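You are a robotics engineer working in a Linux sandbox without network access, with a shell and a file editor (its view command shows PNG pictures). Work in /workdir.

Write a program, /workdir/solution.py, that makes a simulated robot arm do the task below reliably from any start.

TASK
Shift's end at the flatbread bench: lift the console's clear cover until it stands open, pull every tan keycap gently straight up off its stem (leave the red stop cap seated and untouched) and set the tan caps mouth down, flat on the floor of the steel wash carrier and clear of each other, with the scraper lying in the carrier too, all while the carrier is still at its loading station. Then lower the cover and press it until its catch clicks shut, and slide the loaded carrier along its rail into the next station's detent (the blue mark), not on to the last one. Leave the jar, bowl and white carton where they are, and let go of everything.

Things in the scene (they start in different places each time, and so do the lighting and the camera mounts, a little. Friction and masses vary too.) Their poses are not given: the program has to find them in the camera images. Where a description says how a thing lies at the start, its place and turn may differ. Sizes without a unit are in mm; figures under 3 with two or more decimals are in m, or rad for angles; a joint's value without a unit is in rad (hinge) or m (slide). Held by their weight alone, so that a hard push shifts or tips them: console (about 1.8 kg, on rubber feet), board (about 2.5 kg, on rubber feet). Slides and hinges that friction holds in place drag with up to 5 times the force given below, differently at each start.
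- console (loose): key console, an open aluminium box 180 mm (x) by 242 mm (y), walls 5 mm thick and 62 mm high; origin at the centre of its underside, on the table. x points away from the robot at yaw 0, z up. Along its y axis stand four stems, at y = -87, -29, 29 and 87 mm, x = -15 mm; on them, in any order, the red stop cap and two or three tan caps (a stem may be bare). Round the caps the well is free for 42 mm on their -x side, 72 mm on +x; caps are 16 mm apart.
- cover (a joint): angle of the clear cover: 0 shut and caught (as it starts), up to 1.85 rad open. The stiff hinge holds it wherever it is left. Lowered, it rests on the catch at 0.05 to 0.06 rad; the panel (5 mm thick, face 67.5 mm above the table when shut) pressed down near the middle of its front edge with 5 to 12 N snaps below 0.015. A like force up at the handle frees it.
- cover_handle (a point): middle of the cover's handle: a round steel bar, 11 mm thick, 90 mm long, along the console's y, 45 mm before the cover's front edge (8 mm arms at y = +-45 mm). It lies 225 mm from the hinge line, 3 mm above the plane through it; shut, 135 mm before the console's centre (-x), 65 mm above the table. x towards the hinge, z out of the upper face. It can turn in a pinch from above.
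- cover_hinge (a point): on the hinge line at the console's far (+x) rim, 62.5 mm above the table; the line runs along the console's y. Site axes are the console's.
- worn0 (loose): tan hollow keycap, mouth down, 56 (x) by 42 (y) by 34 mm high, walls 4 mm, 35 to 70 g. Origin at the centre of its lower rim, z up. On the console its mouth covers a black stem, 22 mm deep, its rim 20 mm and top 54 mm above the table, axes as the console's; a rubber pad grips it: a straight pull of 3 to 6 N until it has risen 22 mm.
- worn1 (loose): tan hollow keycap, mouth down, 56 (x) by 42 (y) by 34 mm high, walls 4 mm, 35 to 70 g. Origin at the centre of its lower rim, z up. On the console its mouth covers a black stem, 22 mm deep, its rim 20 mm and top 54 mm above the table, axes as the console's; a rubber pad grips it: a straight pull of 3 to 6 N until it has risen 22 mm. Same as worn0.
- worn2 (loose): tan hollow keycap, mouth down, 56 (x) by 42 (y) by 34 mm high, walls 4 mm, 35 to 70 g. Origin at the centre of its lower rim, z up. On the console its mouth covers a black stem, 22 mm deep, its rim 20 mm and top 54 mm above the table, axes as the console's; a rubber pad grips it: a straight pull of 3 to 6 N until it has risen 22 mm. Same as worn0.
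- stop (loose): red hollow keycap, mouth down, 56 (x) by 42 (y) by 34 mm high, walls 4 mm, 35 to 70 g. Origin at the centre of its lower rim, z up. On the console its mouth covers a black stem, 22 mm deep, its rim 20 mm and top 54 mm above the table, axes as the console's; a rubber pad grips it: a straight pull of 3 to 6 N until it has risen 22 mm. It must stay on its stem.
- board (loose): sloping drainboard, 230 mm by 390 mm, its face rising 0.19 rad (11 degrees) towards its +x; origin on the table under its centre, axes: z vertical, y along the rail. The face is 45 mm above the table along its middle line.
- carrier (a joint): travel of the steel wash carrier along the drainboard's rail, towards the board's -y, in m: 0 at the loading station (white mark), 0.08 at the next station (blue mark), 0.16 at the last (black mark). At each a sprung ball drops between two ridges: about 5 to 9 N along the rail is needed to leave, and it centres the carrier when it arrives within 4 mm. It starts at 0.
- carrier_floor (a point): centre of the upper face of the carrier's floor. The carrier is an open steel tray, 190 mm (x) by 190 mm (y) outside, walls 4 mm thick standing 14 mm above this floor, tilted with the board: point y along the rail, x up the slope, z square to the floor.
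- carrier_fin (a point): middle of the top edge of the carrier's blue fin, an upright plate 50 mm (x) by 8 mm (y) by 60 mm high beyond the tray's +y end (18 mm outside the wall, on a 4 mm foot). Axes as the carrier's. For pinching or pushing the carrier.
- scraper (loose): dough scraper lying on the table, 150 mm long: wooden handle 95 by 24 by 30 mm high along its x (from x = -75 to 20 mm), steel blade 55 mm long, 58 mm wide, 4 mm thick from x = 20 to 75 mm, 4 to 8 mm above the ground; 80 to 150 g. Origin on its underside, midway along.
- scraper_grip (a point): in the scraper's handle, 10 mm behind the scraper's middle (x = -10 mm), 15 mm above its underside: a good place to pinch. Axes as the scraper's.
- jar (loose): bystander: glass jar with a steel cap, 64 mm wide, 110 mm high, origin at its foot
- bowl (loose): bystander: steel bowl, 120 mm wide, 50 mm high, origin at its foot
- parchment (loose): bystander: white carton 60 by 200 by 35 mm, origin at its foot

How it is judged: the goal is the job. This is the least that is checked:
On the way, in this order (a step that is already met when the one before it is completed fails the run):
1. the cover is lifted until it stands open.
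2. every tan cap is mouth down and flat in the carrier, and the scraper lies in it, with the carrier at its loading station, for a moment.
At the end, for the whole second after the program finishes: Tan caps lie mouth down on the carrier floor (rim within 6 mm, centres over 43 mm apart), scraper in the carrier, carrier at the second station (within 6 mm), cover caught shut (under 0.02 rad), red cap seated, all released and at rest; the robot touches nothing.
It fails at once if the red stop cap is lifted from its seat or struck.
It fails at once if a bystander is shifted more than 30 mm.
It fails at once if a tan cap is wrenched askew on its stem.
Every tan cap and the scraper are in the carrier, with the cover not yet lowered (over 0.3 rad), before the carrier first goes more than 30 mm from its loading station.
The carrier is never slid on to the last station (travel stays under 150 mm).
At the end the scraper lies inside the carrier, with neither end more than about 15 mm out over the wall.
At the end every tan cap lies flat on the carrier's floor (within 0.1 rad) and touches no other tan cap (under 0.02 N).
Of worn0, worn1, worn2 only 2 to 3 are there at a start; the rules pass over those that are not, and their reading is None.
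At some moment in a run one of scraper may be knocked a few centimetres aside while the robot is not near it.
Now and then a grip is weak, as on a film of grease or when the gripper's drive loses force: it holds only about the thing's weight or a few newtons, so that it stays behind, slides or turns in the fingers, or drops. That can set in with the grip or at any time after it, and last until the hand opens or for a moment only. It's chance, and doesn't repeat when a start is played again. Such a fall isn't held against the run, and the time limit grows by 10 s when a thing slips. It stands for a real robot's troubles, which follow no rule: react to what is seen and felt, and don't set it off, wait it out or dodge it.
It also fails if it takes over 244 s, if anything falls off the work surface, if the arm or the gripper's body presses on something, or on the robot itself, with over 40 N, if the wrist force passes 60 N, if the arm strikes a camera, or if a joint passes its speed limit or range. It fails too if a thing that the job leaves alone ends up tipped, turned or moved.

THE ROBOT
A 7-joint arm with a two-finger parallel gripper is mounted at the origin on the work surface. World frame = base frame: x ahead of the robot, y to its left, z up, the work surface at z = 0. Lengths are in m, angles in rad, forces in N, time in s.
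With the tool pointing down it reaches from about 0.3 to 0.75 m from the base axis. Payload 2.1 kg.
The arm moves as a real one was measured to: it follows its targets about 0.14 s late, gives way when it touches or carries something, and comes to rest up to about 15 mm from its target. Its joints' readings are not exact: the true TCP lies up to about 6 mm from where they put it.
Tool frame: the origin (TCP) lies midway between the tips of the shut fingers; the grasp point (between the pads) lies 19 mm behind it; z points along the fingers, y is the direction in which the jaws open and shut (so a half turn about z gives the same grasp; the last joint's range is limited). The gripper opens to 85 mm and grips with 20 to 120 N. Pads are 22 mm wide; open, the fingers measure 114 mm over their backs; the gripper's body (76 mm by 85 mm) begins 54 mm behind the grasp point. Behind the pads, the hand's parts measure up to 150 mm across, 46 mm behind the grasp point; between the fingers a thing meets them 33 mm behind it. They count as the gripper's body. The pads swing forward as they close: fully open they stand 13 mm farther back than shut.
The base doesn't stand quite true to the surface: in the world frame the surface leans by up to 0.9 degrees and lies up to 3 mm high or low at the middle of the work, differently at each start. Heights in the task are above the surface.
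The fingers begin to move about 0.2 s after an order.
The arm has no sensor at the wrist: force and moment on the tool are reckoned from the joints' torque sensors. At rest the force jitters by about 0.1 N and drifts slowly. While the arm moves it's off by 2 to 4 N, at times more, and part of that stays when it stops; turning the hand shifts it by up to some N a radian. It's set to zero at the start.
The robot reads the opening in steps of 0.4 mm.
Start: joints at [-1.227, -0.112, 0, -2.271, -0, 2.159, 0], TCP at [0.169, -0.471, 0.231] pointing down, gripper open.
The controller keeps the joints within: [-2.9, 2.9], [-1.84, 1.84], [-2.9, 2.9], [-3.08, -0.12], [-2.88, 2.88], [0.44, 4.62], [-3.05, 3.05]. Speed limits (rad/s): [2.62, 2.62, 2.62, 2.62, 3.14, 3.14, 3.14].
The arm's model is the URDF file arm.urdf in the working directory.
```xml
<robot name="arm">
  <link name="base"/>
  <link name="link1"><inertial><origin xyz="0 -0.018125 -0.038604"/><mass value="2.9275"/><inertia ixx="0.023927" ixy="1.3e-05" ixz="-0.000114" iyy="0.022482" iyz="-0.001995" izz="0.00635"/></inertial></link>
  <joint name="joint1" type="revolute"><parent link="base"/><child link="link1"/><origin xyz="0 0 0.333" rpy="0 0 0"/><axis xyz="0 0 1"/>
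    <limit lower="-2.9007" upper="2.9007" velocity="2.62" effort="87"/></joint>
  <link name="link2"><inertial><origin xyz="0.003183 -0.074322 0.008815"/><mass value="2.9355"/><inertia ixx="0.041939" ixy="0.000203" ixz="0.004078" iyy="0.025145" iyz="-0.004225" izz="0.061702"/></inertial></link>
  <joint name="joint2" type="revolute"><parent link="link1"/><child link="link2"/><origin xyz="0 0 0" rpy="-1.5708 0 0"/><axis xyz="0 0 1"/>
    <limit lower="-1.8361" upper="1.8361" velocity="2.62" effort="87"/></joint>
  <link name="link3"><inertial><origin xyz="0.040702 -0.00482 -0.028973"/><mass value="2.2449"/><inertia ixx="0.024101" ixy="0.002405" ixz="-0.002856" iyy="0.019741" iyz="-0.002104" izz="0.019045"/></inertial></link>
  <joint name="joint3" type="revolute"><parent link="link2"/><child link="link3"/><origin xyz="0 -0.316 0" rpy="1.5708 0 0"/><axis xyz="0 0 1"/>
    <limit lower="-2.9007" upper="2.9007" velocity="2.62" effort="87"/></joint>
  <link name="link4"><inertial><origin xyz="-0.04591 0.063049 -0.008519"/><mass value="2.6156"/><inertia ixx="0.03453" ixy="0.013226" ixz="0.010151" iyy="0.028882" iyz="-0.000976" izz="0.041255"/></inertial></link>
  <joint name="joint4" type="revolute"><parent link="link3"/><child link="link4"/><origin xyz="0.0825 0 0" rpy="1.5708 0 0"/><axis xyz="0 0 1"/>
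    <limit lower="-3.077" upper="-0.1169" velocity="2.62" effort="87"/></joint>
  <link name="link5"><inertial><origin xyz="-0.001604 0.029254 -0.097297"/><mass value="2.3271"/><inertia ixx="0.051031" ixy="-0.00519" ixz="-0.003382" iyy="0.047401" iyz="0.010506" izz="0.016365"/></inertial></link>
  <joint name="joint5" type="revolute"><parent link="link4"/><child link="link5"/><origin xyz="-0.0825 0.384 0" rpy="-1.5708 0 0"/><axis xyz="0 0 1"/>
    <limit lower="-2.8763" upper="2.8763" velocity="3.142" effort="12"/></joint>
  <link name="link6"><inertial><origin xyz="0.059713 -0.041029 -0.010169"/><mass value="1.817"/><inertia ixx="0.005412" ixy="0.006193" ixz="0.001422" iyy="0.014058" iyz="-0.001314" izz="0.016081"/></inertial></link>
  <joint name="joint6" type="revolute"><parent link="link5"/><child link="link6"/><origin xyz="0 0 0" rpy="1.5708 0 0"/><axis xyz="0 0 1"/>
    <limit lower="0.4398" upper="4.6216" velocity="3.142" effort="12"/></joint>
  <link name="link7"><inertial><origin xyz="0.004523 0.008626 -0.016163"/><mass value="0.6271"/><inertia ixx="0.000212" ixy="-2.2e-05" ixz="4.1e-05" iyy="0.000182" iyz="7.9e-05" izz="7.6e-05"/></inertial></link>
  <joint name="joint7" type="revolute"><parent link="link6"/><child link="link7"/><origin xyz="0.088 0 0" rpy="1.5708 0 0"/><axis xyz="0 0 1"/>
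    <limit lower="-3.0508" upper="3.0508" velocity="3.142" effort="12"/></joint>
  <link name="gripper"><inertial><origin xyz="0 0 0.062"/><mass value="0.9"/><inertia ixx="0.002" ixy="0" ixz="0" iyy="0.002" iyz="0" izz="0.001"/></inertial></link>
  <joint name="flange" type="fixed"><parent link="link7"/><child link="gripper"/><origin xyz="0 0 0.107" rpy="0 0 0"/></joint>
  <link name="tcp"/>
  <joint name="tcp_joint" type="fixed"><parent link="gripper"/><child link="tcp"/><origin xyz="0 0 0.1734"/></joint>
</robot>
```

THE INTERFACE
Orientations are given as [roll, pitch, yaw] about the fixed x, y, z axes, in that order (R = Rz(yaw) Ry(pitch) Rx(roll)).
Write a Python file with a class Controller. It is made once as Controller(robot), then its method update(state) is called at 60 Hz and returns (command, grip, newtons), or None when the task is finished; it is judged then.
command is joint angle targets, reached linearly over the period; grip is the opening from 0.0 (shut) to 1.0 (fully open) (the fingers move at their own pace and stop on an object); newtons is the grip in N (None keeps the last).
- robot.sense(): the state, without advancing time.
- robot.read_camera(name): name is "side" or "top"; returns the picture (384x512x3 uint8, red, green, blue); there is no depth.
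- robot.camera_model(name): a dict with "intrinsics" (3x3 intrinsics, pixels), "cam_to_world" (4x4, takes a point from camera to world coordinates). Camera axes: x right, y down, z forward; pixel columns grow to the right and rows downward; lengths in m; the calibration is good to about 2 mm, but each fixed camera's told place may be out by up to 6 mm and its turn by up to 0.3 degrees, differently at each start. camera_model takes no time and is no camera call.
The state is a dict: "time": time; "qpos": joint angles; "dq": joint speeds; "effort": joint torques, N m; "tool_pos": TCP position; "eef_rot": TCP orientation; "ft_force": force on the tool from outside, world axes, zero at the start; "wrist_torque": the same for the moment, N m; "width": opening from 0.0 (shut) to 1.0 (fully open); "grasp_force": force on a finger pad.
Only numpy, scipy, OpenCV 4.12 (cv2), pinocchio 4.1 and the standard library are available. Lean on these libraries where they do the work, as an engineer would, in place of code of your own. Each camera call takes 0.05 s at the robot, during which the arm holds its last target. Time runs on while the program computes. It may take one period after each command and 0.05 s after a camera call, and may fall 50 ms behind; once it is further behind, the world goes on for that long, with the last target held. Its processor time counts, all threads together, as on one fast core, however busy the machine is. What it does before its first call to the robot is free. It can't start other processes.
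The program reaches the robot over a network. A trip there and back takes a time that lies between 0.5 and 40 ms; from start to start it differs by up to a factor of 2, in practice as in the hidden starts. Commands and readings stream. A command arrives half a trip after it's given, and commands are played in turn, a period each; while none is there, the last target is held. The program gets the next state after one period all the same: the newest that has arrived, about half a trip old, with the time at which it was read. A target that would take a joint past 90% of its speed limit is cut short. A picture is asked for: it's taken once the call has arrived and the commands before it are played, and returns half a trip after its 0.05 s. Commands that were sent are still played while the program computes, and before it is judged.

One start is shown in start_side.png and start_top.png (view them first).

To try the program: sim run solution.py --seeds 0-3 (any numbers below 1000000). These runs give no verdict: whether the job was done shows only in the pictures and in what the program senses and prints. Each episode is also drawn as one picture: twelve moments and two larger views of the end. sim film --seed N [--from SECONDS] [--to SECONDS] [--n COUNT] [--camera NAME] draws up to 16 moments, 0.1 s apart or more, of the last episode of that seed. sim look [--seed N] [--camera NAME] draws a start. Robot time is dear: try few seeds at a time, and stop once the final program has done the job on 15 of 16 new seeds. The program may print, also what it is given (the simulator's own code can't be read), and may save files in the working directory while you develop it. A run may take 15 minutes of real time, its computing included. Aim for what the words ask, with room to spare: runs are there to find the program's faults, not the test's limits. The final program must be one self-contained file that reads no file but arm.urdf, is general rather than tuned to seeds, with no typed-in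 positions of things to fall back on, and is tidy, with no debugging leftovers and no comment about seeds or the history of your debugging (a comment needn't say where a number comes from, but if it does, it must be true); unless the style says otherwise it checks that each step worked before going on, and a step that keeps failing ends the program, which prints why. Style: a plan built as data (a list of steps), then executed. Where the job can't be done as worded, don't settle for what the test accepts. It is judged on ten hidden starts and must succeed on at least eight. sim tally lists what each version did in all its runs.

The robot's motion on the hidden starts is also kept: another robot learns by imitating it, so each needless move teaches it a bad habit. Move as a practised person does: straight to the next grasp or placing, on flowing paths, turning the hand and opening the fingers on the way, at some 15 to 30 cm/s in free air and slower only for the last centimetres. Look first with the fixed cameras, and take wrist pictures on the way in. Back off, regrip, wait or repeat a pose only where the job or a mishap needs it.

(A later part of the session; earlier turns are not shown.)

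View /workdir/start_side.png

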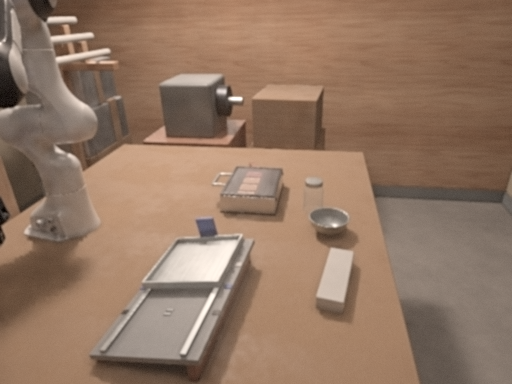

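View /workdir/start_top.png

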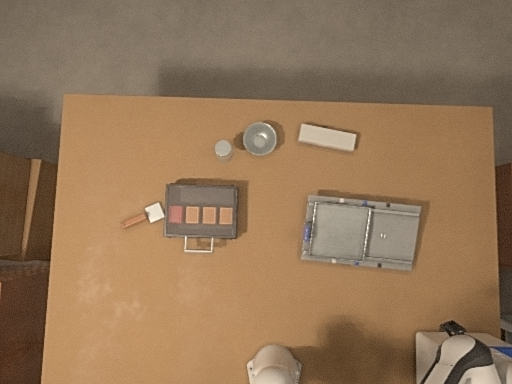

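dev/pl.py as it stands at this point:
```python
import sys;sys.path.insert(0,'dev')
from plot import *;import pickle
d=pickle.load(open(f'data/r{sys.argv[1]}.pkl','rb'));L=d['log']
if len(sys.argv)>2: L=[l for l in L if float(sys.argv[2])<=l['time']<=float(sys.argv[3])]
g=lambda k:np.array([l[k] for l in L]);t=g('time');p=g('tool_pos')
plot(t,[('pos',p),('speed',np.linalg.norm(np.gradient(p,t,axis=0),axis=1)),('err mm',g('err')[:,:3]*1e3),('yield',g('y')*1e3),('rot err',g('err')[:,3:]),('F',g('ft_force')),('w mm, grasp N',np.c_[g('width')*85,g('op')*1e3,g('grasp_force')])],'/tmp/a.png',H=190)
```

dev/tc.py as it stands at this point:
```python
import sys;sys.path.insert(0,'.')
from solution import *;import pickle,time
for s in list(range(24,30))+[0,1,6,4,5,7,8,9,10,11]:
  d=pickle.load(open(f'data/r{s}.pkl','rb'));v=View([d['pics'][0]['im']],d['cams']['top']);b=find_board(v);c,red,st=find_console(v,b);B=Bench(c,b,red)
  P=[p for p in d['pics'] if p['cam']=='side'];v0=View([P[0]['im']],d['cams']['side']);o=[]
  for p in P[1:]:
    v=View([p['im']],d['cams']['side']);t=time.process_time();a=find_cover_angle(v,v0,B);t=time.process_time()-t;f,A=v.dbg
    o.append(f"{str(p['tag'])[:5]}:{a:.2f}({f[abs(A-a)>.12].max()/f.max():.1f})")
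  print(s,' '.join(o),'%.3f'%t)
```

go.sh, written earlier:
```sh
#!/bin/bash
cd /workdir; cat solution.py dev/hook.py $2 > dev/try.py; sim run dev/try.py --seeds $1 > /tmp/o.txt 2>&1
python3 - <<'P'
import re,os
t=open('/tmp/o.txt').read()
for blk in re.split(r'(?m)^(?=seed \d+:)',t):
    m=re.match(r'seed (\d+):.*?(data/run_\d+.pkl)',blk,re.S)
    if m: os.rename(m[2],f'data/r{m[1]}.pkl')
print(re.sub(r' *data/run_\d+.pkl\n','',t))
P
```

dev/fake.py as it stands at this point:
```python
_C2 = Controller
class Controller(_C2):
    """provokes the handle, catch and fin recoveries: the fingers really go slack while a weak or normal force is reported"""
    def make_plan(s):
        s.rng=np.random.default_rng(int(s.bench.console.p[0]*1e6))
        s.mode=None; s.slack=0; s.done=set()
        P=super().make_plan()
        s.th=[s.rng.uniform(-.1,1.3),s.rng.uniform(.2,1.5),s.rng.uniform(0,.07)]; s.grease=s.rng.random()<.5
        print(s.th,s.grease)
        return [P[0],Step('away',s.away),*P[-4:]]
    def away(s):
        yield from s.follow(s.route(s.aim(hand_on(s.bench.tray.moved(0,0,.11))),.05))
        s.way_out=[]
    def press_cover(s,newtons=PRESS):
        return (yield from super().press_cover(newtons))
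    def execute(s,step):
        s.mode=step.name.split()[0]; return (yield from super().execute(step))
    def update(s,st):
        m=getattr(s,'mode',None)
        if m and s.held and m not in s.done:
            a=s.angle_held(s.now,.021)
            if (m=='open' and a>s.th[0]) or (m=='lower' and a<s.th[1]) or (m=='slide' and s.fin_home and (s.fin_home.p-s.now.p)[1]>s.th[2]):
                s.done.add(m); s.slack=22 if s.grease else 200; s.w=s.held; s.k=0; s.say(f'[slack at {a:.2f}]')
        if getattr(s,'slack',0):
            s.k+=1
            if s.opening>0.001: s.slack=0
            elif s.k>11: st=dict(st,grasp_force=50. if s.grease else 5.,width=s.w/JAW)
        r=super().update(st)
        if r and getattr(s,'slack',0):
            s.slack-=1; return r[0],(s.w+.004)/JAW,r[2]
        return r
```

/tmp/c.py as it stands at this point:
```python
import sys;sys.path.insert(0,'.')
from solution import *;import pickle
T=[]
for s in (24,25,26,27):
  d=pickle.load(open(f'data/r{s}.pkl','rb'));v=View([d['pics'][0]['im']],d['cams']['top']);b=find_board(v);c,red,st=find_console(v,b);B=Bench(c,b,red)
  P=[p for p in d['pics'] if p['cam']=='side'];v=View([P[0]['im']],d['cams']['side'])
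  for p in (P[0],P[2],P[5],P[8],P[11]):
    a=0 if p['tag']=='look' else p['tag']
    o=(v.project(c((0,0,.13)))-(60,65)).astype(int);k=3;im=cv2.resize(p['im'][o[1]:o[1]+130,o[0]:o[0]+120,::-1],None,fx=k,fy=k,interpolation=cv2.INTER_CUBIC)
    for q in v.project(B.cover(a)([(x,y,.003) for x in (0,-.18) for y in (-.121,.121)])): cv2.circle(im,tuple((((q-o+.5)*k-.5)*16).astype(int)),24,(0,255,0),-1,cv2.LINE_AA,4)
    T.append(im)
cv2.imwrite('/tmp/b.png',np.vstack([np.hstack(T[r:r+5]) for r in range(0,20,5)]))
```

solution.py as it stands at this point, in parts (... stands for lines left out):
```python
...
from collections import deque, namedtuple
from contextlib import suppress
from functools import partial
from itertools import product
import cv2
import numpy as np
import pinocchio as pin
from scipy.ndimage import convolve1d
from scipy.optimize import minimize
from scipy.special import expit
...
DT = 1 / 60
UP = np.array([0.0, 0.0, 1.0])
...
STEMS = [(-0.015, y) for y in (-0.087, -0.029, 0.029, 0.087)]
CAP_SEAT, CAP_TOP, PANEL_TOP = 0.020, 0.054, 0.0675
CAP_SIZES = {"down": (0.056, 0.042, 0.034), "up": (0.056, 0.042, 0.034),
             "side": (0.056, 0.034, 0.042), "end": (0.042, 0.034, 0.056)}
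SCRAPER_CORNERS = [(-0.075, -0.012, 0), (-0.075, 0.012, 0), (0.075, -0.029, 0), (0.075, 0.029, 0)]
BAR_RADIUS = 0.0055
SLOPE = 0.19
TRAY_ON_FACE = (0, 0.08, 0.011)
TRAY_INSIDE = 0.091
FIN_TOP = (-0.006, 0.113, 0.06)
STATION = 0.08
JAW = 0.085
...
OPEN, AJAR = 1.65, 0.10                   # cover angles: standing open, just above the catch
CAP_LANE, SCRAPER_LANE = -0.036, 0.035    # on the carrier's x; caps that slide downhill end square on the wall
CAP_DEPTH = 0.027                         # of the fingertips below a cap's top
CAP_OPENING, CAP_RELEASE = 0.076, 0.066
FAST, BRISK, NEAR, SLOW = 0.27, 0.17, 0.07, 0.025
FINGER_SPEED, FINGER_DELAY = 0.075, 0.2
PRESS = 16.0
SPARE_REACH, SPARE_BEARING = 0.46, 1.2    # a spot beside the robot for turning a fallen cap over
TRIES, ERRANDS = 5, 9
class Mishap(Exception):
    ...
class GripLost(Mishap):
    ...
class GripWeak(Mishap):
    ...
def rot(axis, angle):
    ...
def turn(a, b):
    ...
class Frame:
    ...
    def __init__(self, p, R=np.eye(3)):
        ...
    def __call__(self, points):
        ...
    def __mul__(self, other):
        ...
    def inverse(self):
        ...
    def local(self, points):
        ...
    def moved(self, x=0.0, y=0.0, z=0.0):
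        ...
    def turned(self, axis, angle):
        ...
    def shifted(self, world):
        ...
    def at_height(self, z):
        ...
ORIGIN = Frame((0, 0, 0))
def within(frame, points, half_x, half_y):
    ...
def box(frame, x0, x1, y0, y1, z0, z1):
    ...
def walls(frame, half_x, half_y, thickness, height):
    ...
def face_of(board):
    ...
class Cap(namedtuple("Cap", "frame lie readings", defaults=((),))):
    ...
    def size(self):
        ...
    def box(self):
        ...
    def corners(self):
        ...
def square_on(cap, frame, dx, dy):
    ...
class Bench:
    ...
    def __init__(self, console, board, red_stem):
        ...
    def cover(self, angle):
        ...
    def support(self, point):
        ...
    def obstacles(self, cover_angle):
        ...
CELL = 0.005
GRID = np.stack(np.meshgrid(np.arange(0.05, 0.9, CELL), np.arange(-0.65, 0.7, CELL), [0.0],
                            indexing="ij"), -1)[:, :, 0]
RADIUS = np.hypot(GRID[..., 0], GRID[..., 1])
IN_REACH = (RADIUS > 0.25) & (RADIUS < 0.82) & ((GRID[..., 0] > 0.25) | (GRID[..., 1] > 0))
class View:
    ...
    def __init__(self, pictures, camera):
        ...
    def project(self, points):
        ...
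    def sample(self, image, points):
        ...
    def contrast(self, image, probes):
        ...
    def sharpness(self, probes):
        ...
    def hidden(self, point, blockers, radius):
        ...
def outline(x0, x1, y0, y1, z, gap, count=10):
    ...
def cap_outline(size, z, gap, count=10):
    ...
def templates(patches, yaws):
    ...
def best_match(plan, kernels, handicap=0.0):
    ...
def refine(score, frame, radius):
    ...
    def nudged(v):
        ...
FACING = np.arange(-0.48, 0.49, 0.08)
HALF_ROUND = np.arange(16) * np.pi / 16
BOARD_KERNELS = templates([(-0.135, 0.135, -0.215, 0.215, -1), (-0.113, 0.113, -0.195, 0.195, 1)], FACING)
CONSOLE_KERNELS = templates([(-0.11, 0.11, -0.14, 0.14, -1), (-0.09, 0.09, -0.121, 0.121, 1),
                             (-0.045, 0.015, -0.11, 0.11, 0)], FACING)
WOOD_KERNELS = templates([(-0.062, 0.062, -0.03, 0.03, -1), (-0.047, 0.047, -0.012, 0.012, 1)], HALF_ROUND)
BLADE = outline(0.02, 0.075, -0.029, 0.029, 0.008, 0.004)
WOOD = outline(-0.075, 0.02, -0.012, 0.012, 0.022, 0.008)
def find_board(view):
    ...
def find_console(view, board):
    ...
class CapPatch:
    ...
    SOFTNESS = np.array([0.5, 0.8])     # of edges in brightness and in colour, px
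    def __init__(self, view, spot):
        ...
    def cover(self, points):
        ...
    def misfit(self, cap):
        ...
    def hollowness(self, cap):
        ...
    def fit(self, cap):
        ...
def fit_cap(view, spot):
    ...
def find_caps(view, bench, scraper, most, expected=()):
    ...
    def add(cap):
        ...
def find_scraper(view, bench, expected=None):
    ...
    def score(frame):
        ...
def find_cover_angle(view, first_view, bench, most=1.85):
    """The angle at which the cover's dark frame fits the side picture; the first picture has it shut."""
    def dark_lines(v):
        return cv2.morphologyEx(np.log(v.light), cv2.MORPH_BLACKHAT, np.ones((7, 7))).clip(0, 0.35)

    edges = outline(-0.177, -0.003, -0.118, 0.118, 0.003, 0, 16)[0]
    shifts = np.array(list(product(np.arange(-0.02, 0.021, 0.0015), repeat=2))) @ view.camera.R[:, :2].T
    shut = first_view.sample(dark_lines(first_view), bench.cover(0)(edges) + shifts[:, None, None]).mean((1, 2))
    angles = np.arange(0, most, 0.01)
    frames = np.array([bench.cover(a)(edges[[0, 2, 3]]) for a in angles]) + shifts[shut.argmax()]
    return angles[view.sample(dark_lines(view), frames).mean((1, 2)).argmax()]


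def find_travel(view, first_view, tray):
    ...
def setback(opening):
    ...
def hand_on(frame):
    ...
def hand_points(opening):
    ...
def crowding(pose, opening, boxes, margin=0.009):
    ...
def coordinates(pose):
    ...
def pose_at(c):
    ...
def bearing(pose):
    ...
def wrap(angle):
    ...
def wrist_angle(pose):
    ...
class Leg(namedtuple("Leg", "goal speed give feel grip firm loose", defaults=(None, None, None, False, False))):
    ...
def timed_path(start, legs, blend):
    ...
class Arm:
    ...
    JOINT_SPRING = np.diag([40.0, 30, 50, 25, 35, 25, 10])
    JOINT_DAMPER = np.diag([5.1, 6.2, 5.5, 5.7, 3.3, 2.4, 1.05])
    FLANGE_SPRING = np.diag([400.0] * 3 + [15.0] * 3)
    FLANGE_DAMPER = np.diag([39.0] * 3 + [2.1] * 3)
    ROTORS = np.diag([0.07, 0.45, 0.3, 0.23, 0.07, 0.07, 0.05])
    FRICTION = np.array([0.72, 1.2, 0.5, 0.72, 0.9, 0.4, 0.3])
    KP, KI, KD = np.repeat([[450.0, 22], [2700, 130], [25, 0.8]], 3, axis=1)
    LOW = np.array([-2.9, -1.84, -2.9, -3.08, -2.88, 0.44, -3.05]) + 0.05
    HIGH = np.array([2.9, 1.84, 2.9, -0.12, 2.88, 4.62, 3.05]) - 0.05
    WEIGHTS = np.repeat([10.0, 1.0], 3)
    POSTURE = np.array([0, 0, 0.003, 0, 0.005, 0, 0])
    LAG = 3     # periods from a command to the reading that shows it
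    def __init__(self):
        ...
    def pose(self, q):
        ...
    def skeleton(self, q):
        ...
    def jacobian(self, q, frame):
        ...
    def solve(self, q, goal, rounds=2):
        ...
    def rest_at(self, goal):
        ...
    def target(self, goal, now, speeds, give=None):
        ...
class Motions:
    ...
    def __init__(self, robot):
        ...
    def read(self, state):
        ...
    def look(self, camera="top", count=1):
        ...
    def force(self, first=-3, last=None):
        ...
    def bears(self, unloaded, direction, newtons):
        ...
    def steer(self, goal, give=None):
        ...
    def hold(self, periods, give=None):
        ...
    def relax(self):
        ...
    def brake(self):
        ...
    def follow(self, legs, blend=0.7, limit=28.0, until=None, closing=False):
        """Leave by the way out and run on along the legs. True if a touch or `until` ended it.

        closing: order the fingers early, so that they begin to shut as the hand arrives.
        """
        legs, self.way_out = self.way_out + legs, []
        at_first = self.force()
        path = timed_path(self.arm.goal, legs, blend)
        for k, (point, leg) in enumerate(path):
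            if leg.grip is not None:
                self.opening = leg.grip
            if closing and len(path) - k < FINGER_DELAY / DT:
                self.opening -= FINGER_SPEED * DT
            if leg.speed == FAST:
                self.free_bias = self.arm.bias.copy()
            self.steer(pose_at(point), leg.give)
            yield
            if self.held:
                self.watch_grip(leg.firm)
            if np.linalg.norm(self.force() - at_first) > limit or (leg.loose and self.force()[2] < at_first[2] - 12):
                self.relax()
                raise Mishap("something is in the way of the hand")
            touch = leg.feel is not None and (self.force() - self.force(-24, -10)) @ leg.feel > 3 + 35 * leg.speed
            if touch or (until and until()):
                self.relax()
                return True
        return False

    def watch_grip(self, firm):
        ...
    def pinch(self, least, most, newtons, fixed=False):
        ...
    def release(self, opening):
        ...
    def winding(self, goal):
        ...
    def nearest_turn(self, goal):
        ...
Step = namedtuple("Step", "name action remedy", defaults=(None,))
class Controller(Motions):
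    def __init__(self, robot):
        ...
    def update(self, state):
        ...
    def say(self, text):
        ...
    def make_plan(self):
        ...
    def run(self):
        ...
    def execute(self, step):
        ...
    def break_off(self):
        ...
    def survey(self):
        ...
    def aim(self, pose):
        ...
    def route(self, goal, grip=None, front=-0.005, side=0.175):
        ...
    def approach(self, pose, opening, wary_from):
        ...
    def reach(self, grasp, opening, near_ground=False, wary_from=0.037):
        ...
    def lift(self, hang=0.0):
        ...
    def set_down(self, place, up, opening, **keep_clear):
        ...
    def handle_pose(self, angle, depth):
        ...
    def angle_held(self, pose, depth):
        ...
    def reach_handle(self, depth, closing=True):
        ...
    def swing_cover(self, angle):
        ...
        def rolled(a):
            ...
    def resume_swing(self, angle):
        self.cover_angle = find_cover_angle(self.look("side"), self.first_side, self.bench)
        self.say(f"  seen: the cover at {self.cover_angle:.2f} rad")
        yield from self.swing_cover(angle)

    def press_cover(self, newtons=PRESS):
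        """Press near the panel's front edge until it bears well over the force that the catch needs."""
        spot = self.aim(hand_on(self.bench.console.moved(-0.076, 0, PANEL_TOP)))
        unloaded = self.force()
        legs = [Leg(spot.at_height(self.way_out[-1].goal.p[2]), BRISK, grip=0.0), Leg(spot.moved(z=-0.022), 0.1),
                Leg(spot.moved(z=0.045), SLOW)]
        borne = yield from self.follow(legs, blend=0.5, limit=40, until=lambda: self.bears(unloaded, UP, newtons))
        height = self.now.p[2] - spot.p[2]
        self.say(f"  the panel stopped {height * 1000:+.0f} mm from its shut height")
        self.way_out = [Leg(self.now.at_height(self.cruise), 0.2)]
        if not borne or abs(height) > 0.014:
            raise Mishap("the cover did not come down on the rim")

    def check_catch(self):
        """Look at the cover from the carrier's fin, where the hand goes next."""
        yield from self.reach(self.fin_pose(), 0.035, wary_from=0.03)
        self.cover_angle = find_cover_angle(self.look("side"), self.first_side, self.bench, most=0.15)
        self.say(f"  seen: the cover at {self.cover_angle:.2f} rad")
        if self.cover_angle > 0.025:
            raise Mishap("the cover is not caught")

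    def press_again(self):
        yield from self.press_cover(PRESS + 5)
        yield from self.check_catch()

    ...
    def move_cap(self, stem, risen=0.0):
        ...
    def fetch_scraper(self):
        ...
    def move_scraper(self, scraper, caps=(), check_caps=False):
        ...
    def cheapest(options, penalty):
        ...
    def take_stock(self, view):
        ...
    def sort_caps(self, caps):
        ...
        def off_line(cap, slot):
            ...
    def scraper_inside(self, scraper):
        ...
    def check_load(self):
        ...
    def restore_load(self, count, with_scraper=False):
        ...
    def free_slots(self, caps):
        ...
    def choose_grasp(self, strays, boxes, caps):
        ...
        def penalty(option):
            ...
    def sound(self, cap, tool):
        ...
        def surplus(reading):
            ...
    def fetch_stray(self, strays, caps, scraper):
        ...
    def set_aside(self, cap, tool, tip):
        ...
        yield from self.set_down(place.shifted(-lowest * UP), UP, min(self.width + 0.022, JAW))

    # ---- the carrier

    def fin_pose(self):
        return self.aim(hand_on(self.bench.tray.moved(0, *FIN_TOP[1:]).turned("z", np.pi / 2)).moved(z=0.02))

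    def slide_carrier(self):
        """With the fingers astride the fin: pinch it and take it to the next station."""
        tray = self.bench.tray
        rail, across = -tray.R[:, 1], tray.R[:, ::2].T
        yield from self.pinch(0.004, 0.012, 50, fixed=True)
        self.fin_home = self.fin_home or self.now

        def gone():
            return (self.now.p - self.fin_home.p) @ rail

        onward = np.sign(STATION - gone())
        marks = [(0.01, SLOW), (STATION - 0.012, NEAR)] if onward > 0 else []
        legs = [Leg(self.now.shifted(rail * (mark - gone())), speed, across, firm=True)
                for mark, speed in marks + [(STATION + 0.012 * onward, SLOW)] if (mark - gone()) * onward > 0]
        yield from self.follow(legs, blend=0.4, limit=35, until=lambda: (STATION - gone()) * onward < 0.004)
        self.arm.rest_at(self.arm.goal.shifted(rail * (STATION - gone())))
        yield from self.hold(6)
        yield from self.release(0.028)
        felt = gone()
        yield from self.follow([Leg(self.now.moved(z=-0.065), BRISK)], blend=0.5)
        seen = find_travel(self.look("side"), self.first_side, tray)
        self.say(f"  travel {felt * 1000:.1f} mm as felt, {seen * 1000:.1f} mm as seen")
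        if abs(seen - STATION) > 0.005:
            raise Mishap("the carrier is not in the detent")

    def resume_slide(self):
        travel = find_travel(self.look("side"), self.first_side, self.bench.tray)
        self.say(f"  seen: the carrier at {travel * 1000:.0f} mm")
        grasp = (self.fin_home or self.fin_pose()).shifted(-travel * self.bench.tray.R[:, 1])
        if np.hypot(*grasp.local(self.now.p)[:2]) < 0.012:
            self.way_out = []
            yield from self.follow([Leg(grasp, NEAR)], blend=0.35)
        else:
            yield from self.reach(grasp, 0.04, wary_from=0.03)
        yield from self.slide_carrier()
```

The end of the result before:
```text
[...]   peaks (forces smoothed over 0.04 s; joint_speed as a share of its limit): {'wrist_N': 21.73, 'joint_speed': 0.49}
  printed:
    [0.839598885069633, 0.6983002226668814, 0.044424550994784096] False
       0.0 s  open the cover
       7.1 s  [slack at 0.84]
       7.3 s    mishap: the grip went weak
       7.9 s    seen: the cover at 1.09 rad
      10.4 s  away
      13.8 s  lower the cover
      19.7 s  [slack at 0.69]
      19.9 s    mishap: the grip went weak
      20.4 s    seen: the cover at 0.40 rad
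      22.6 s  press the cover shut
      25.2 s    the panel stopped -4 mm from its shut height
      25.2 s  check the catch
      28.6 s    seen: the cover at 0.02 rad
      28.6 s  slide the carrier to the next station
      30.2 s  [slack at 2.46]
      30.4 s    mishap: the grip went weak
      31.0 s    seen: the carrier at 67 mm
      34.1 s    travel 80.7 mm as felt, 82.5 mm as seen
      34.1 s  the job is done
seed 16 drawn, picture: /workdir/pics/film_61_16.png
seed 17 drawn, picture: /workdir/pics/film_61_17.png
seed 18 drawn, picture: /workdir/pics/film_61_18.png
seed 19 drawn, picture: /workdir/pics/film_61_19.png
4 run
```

```bash
cd /workdir && python3 - <<'E'
s=open('dev/fake.py').read()
s=s.replace("s.th=[s.rng.uniform(-.1,1.3),s.rng.uniform(.2,1.5),s.rng.uniform(0,.07)]","s.th=[s.rng.uniform(-.15,.2),s.rng.uniform(.15,.3),s.rng.uniform(-.03,.01)]")
s=s.replace("""        return (yield from super().press_cover(newtons))
""","""        if newtons==PRESS:
            spot = s.aim(hand_on(s.bench.console.moved(-0.076, 0, PANEL_TOP)))
            yield from s.follow([Leg(spot.at_height(s.way_out[-1].goal.p[2]), BRISK, grip=0.0), Leg(spot.moved(z=-0.022), 0.1),Leg(spot.moved(z=-0.008), SLOW)],blend=.5)
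            s.way_out = [Leg(s.now.at_height(s.cruise), 0.2)]
            return
        return (yield from super().press_cover(newtons))
""")
open('dev/fake2.py','w').write(s)
E
dev/go.sh 20-22 dev/fake2.py | cut -c1-150
cat > /tmp/c.py <<'E'
import sys;sys.path.insert(0,'.')
from solution import *;import pickle
T=[]
for s,ks in ((16,[3]),(17,[3]),(18,[3]),(19,[3]),(20,[3,4]),(21,[3,4]),(22,[3,4])):
  d=pickle.load(open(f'data/r{s}.pkl','rb'));v=View([d['pics'][0]['im']],d['cams']['top']);b=find_board(v);c,red,st=find_console(v,b);B=Bench(c,b,red)
  P=[p for p in d['pics'] if p['cam']=='side'];v=View([P[0]['im']],d['cams']['side'])
  for k in ks:
    p=P[k]
    o=(v.project(c((0,0,.06)))-(50,45)).astype(int);k=3.6;im=cv2.resize(p['im'][o[1]:o[1]+90,o[0]:o[0]+100,::-1],None,fx=k,fy=k,interpolation=cv2.INTER_CUBIC)
    cv2.putText(im,f"{s} {find_cover_angle(View([p['im']],d['cams']['side']),v,B,.15):.2f}",(5,20),0,.7,(255,255,255))
    T.append(im)
cv2.imwrite('/tmp/b.png',np.vstack([np.hstack(T[r:r+5]) for r in range(0,10,5)]))
E
python3 /tmp/c.py
```

View /tmp/b.png

```text
seed 20: ran (37.51 s, 0.57 s of it while the program computed)
  peaks (forces smoothed over 0.04 s; joint_speed as a share of its limit): {'wrist_N': 26.56, 'joint_speed': 0.53}
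  printed:
    [0.07393250985418356, 0.1862006494507079, -0.014406676983781614] True
       0.0 s  open the cover
       5.8 s  [slack at 0.08]
       6.2 s    mishap: the grip went weak
       6.8 s    seen: the cover at 0.46 rad
      10.2 s  away
      12.6 s  lower the cover
      18.3 s  [slack at 0.18]
      18.9 s  press the cover shut
      20.8 s  check the catch
      23.5 s    seen: the cover at 0.04 rad
      23.5 s    mishap: the cover is not caught
      28.1 s    the panel stopped -5 mm from its shut height
      30.8 s    seen: the cover at 0.00 rad
      30.8 s  slide the carrier to the next station
      31.3 s  [slack at 0.28]
      31.7 s    mishap: the grip went weak
      32.3 s    seen: the carrier at 11 mm
      36.1 s    travel 79.5 mm as felt, 82.0 mm as seen
      36.1 s  the job is done
seed 21: ran (47.58 s, 0.56 s of it while the program computed)
  peaks (forces smoothed over 0.04 s; joint_speed as a share of its limit): {'wrist_N': 30.14, 'joint_speed': 0.54}
  printed:
    [-0.09716017504880493, 0.29350035214096626, -0.014127215303955783] True
       0.0 s  open the cover
       5.7 s  [slack at 0.00]
       6.0 s    mishap: the grip went weak
       6.6 s    seen: the cover at 0.00 rad
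      10.9 s  away
      14.2 s  lower the cover
      20.5 s  [slack at 0.29]
      20.9 s    mishap: the grip went weak
      21.5 s    seen: the cover at 0.04 rad
      23.4 s  press the cover shut
      25.2 s  check the catch
      28.3 s    seen: the cover at 0.04 rad
      28.3 s    mishap: the cover is not caught
      34.3 s    the panel stopped -2 mm from its shut height
      34.4 s    mishap: something is in the way of the hand
      37.9 s    the panel stopped -4 mm from its shut height
      38.2 s    mishap: something is in the way of the hand
      41.7 s    the panel stopped -8 mm from its shut height
      42.1 s    mishap: something is in the way of the hand
      45.9 s    the panel stopped -14 mm from its shut height
      45.9 s    mishap: the cover did not come down on the rim
      45.9 s  stopping: could not check the catch: the cover did not come down on the rim
seed 22: ran (43.28 s, 0.54 s of it while the program computed)
  peaks (forces smoothed over 0.04 s; joint_speed as a share of its limit): {'wrist_N': 29.73, 'joint_speed': 0.51}
  printed:
    [0.0411838573179584, 0.23075662792108909, -0.015664088612670636] True
       0.0 s  open the cover
       5.8 s  [slack at 0.04]
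       6.2 s    mishap: the grip went weak
       6.8 s    seen: the cover at 0.38 rad
      10.4 s  away
      13.0 s  lower the cover
      18.7 s  [slack at 0.22]
      19.4 s  press the cover shut
      21.3 s  check the catch
      23.9 s    seen: the cover at 0.05 rad
      23.9 s    mishap: the cover is not caught
      29.1 s    the panel stopped -5 mm from its shut height
      29.2 s    mishap: something is in the way of the hand
      32.8 s    the panel stopped -7 mm from its shut height
      33.0 s    mishap: something is in the way of the hand
      36.5 s    the panel stopped -5 mm from its shut height
      36.7 s    mishap: something is in the way of the hand
      40.1 s    the panel stopped -5 mm from its shut height
      40.4 s    mishap: something is in the way of the hand
      40.9 s  stopping: could not check the catch: something is in the way of the hand
seed 20 drawn, picture: /workdir/pics/film_64_20.png
seed 21 drawn, picture: /workdir/pics/film_64_21.png
seed 22 drawn, picture: /workdir/pics/film_64_22.png
3 run

Traceback (most recent call last):
  File "/tmp/c.py", line 8, in <module>
    p=P[k]
      ~^^^
IndexError: list index out of range
```

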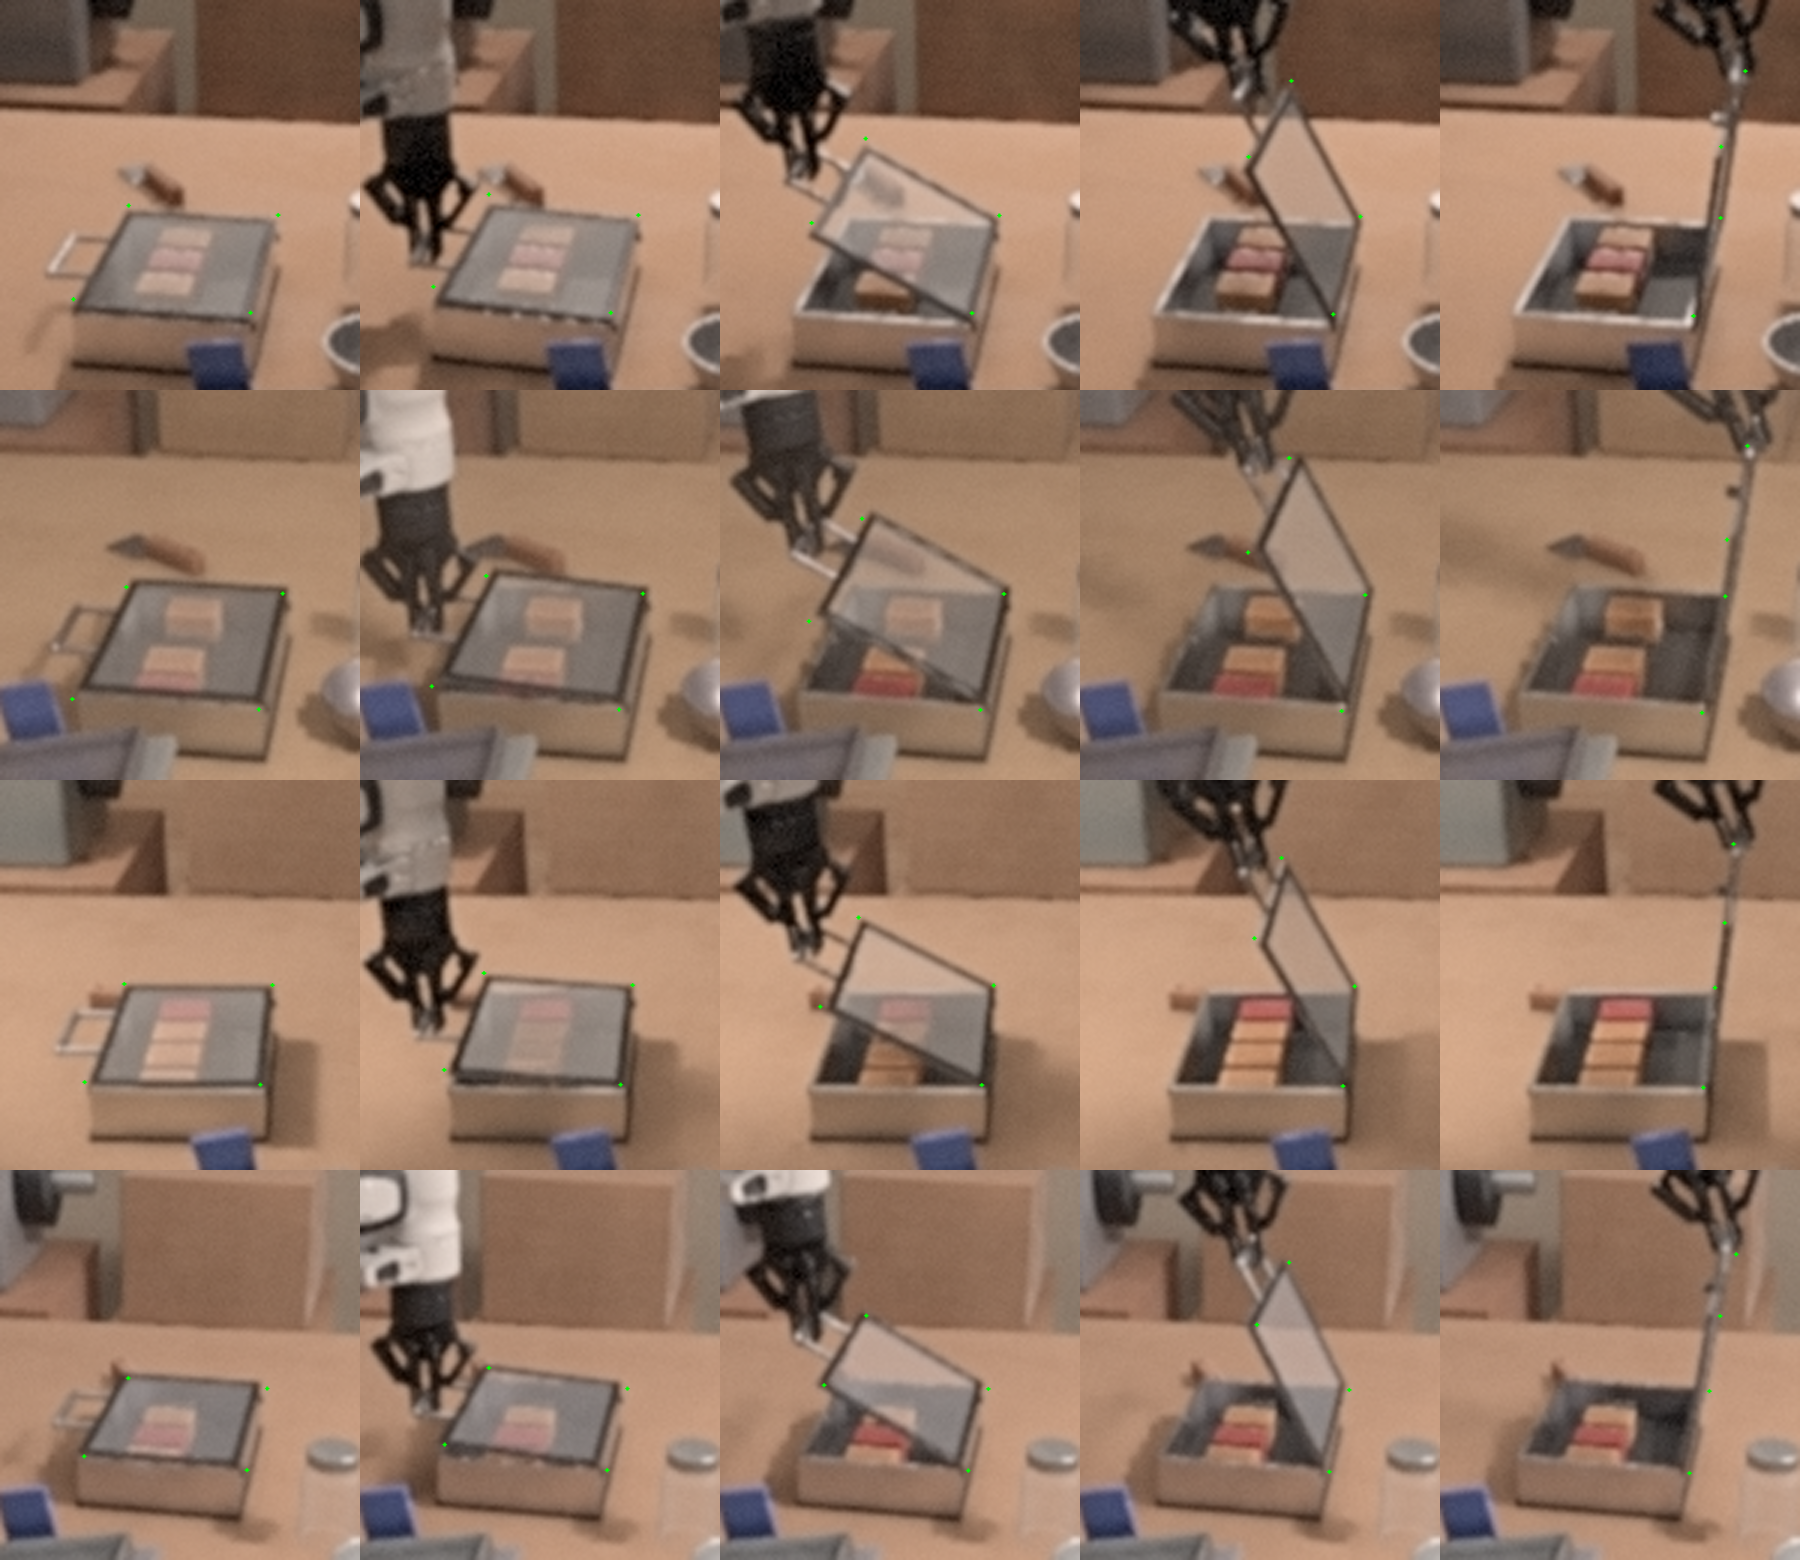

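```bash
cd /workdir && python3 dev/pl.py 21 28 47; sim tally | tail -4;  sim film --seed 21 --from 32 --to 46 --n 12 | tail -1;  cp pics/$(ls -t pics | head -1) /tmp/f.png
```

View /tmp/a.png

```text
version 11, dev/try.py: 6 runs, on seeds 24-29; peak wrist force 12 N, highest fall 0 mm, largest shift of a thing to be left alone 0 mm
version 12, dev/try.py: 4 runs, on seeds 16-19; peak wrist force 25 N, highest fall 0 mm, largest shift of a thing to be left alone 0 mm
version 13, dev/try.py: 3 runs, on seeds 20-22; peak wrist force 30 N, highest fall 0 mm, largest shift of a thing to be left alone 0 mm
The program as it stands hasn't run.
picture: /workdir/pics/part_4_21.png
```

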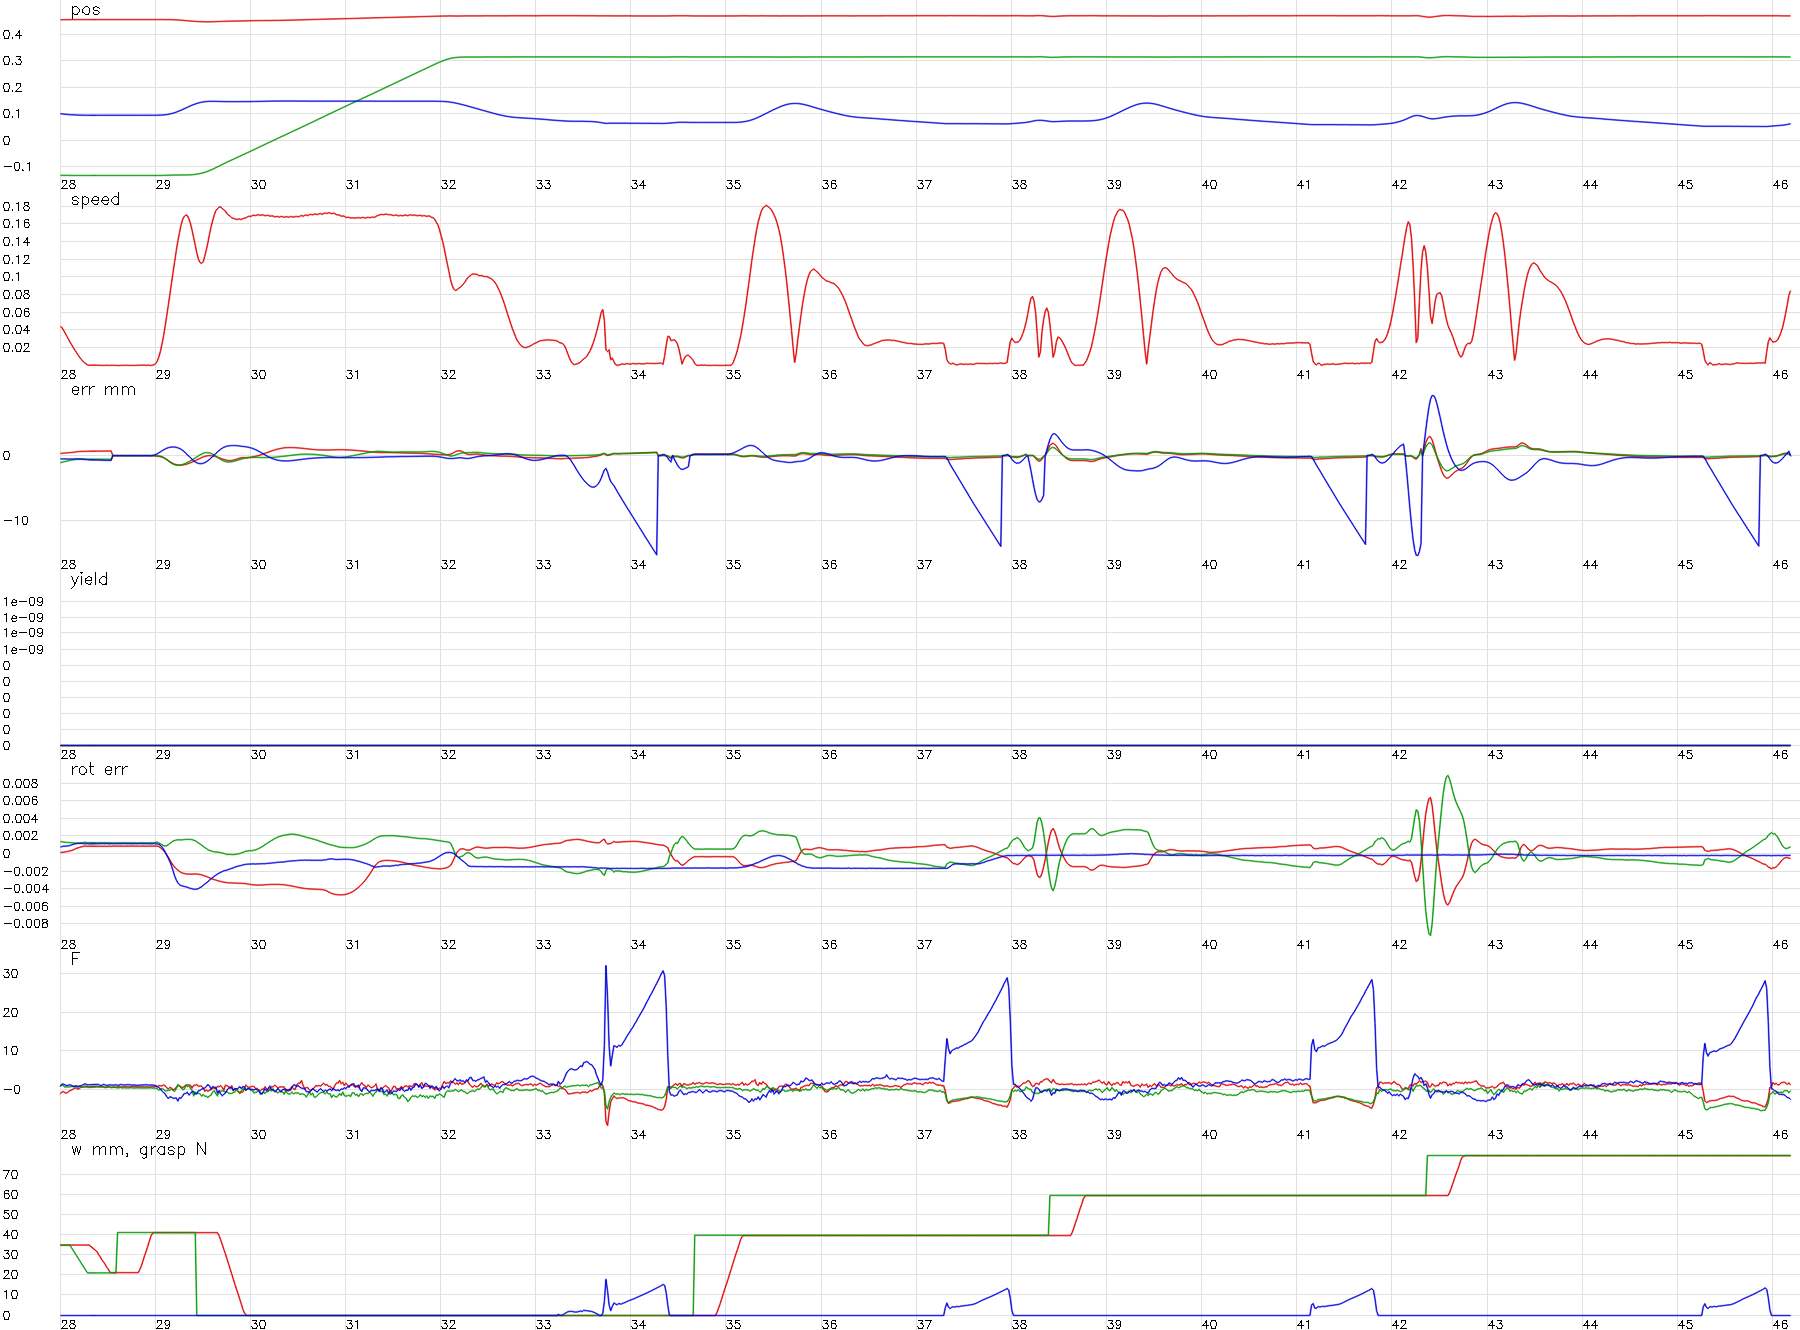

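```bash
cd /workdir && python3 - <<'E'
s=open('solution.py').read()
def rep(a,b):
    global s
    assert s.count(a)==1,(s.count(a),a)
    s=s.replace(a,b)
rep('''        at_first = self.force()
        path''','''        at_first = self.force()
        limit = max(limit, np.linalg.norm(at_first) + 8)
        path''')
rep("np.linalg.norm(self.force() - at_first) > limit or","np.linalg.norm(self.force()) > limit or")
rep('''        legs = [Leg(spot.at_height(self.way_out[-1].goal.p[2]), BRISK, grip=0.0), Leg(spot.moved(z=-0.022), 0.1),
                Leg(spot.moved(z=0.045), SLOW)]''','''        legs = [Leg(spot.at_height(self.way_out[-1].goal.p[2]), BRISK, grip=0.0),
                Leg(spot.moved(z=-0.022), 0.1, grip=0.0), Leg(spot.moved(z=0.045), SLOW)]''')
rep('''        yield from self.reach(self.fin_pose(), 0.035, wary_from=0.03)
        self.cover_angle = find_cover_angle(self.look("side"), self.first_side, self.bench, most=0.15)
        self.say(f"  seen: the cover at {self.cover_angle:.2f} rad")
        if self.cover_angle > 0.025:
''','''        yield from self.reach_fin(self.fin_pose())
        self.cover_angle = find_cover_angle(self.look("side"), self.first_side, self.bench, most=0.15)
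        self.say(f"  seen: the cover at {self.cover_angle:.3f} rad")
        if self.cover_angle > 0.028:
''')
rep('''        yield from self.check_catch()
''','''        yield from self.reach_fin(self.fin_pose())
''')
rep('''    def slide_carrier(self):''','''    def reach_fin(self, grasp):
        if np.hypot(*grasp.local(self.now.p)[:2]) < 0.012:
            self.way_out = []
            yield from self.follow([Leg(grasp, NEAR)], blend=0.35)
        else:
            yield from self.reach(grasp, 0.035, wary_from=0.03)

    def slide_carrier(self):''')
rep('''        grasp = (self.fin_home or self.fin_pose()).shifted(-travel * self.bench.tray.R[:, 1])
        if np.hypot(*grasp.local(self.now.p)[:2]) < 0.012:
            self.way_out = []
            yield from self.follow([Leg(grasp, NEAR)], blend=0.35)
        else:
            yield from self.reach(grasp, 0.04, wary_from=0.03)
''','''        yield from self.reach_fin((self.fin_home or self.fin_pose()).shifted(-travel * self.bench.tray.R[:, 1]))
''')
rep('''        yield from self.swing_cover(angle)

''','''        if angle == OPEN or self.cover_angle > AJAR + 0.1:
            yield from self.swing_cover(angle)

''')
rep('''    angles = np.arange(0, most, 0.01)
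    frames = np.array([bench.cover(a)(edges[[0, 2, 3]]) for a in angles]) + shifts[shut.argmax()]
    return angles[view.sample(dark_lines(view), frames).mean((1, 2)).argmax()]''','''    angles = np.arange(-0.03, most, 0.005)
    frames = np.array([bench.cover(a)(edges[[0, 2, 3]]) for a in angles]) + shifts[shut.argmax()]
    before, now = (angles[v.sample(dark_lines(v), f).mean((1, 2)).argmax()]
                   for v, f in ((first_view, frames[:13]), (view, frames)))
    return max(now - before, 0.0)''')
open('solution.py','w').write(s)
E
cat > dev/tc.py <<'E'
import sys;sys.path.insert(0,'.')
from solution import *;import pickle,time
for s in list(range(16,23))+list(range(24,30))+[0,1,6,4,5]:
  d=pickle.load(open(f'data/r{s}.pkl','rb'));v=View([d['pics'][0]['im']],d['cams']['top']);b=find_board(v);c,red,st=find_console(v,b);B=Bench(c,b,red)
  P=[p for p in d['pics'] if p['cam']=='side'];v0=View([P[0]['im']],d['cams']['side']);o=[]
  for p in P[1:]:
    v=View([p['im']],d['cams']['side']);a=find_cover_angle(v,v0,B)
    o.append(f"{str(p['tag'])[:5]}:{a:.3f}")
  print(s,' '.join(o))
E
python3 dev/tc.py
```

```text
16 look:0.730 look:1.070 look:0.000 look:0.000 look:0.000
17 look:0.935 look:0.390 look:0.010 look:0.010 look:0.005
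18 look:0.950 look:0.695 look:0.000 look:0.000 look:0.005
19 look:1.090 look:0.405 look:0.015 look:0.000 look:0.000
20 look:0.470 look:0.050 look:0.000 look:0.000 look:0.000
21 look:0.005 look:0.045 look:0.055
22 look:0.395 look:0.060
24 0.0:0.000 0.08:0.025 0.16:0.155 0.3:0.280 0.5:0.510 0.7:0.710 0.9:0.910 1.1:1.110 1.3:1.315 1.5:1.510 1.7:1.715
25 0.0:0.000 0.08:0.070 0.16:0.175 0.3:0.295 0.5:0.520 0.7:0.715 0.9:0.910 1.1:1.125 1.3:1.325 1.5:1.525 1.7:1.725
26 0.0:0.000 0.08:0.070 0.16:0.160 0.3:0.300 0.5:0.500 0.7:0.695 0.9:0.900 1.1:1.110 1.3:1.320 1.5:1.515 1.7:1.695
27 0.0:0.005 0.08:0.070 0.16:0.180 0.3:0.315 0.5:0.520 0.7:0.710 0.9:0.920 1.1:1.130 1.3:1.325 1.5:1.520 1.7:1.685
28 0.0:0.000 0.08:0.070 0.16:0.175 0.3:0.315 0.5:0.515 0.7:0.720 0.9:0.915 1.1:1.120 1.3:1.315 1.5:1.515 1.7:1.710
29 0.0:0.000 0.08:0.045 0.16:0.175 0.3:0.300 0.5:0.495 0.7:0.705 0.9:0.915 1.1:1.120 1.3:1.335 1.5:1.530 1.7:1.715
0 look:0.000
1 look:0.005
6 look:0.000
4 swung:1.645 over :1.640 relea:1.645 over :1.645 relea:0.670 over :1.650 relea:1.650 handl:1.645 swung:0.060 fin:0.000 end:0.000
5 swung:1.650 over :1.645 relea:1.645 over :1.650 relea:1.645 over :1.655 relea:1.645 over :1.590 relea:1.645 handl:1.655 swung:0.090 fin:0.000 end:0.000
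```

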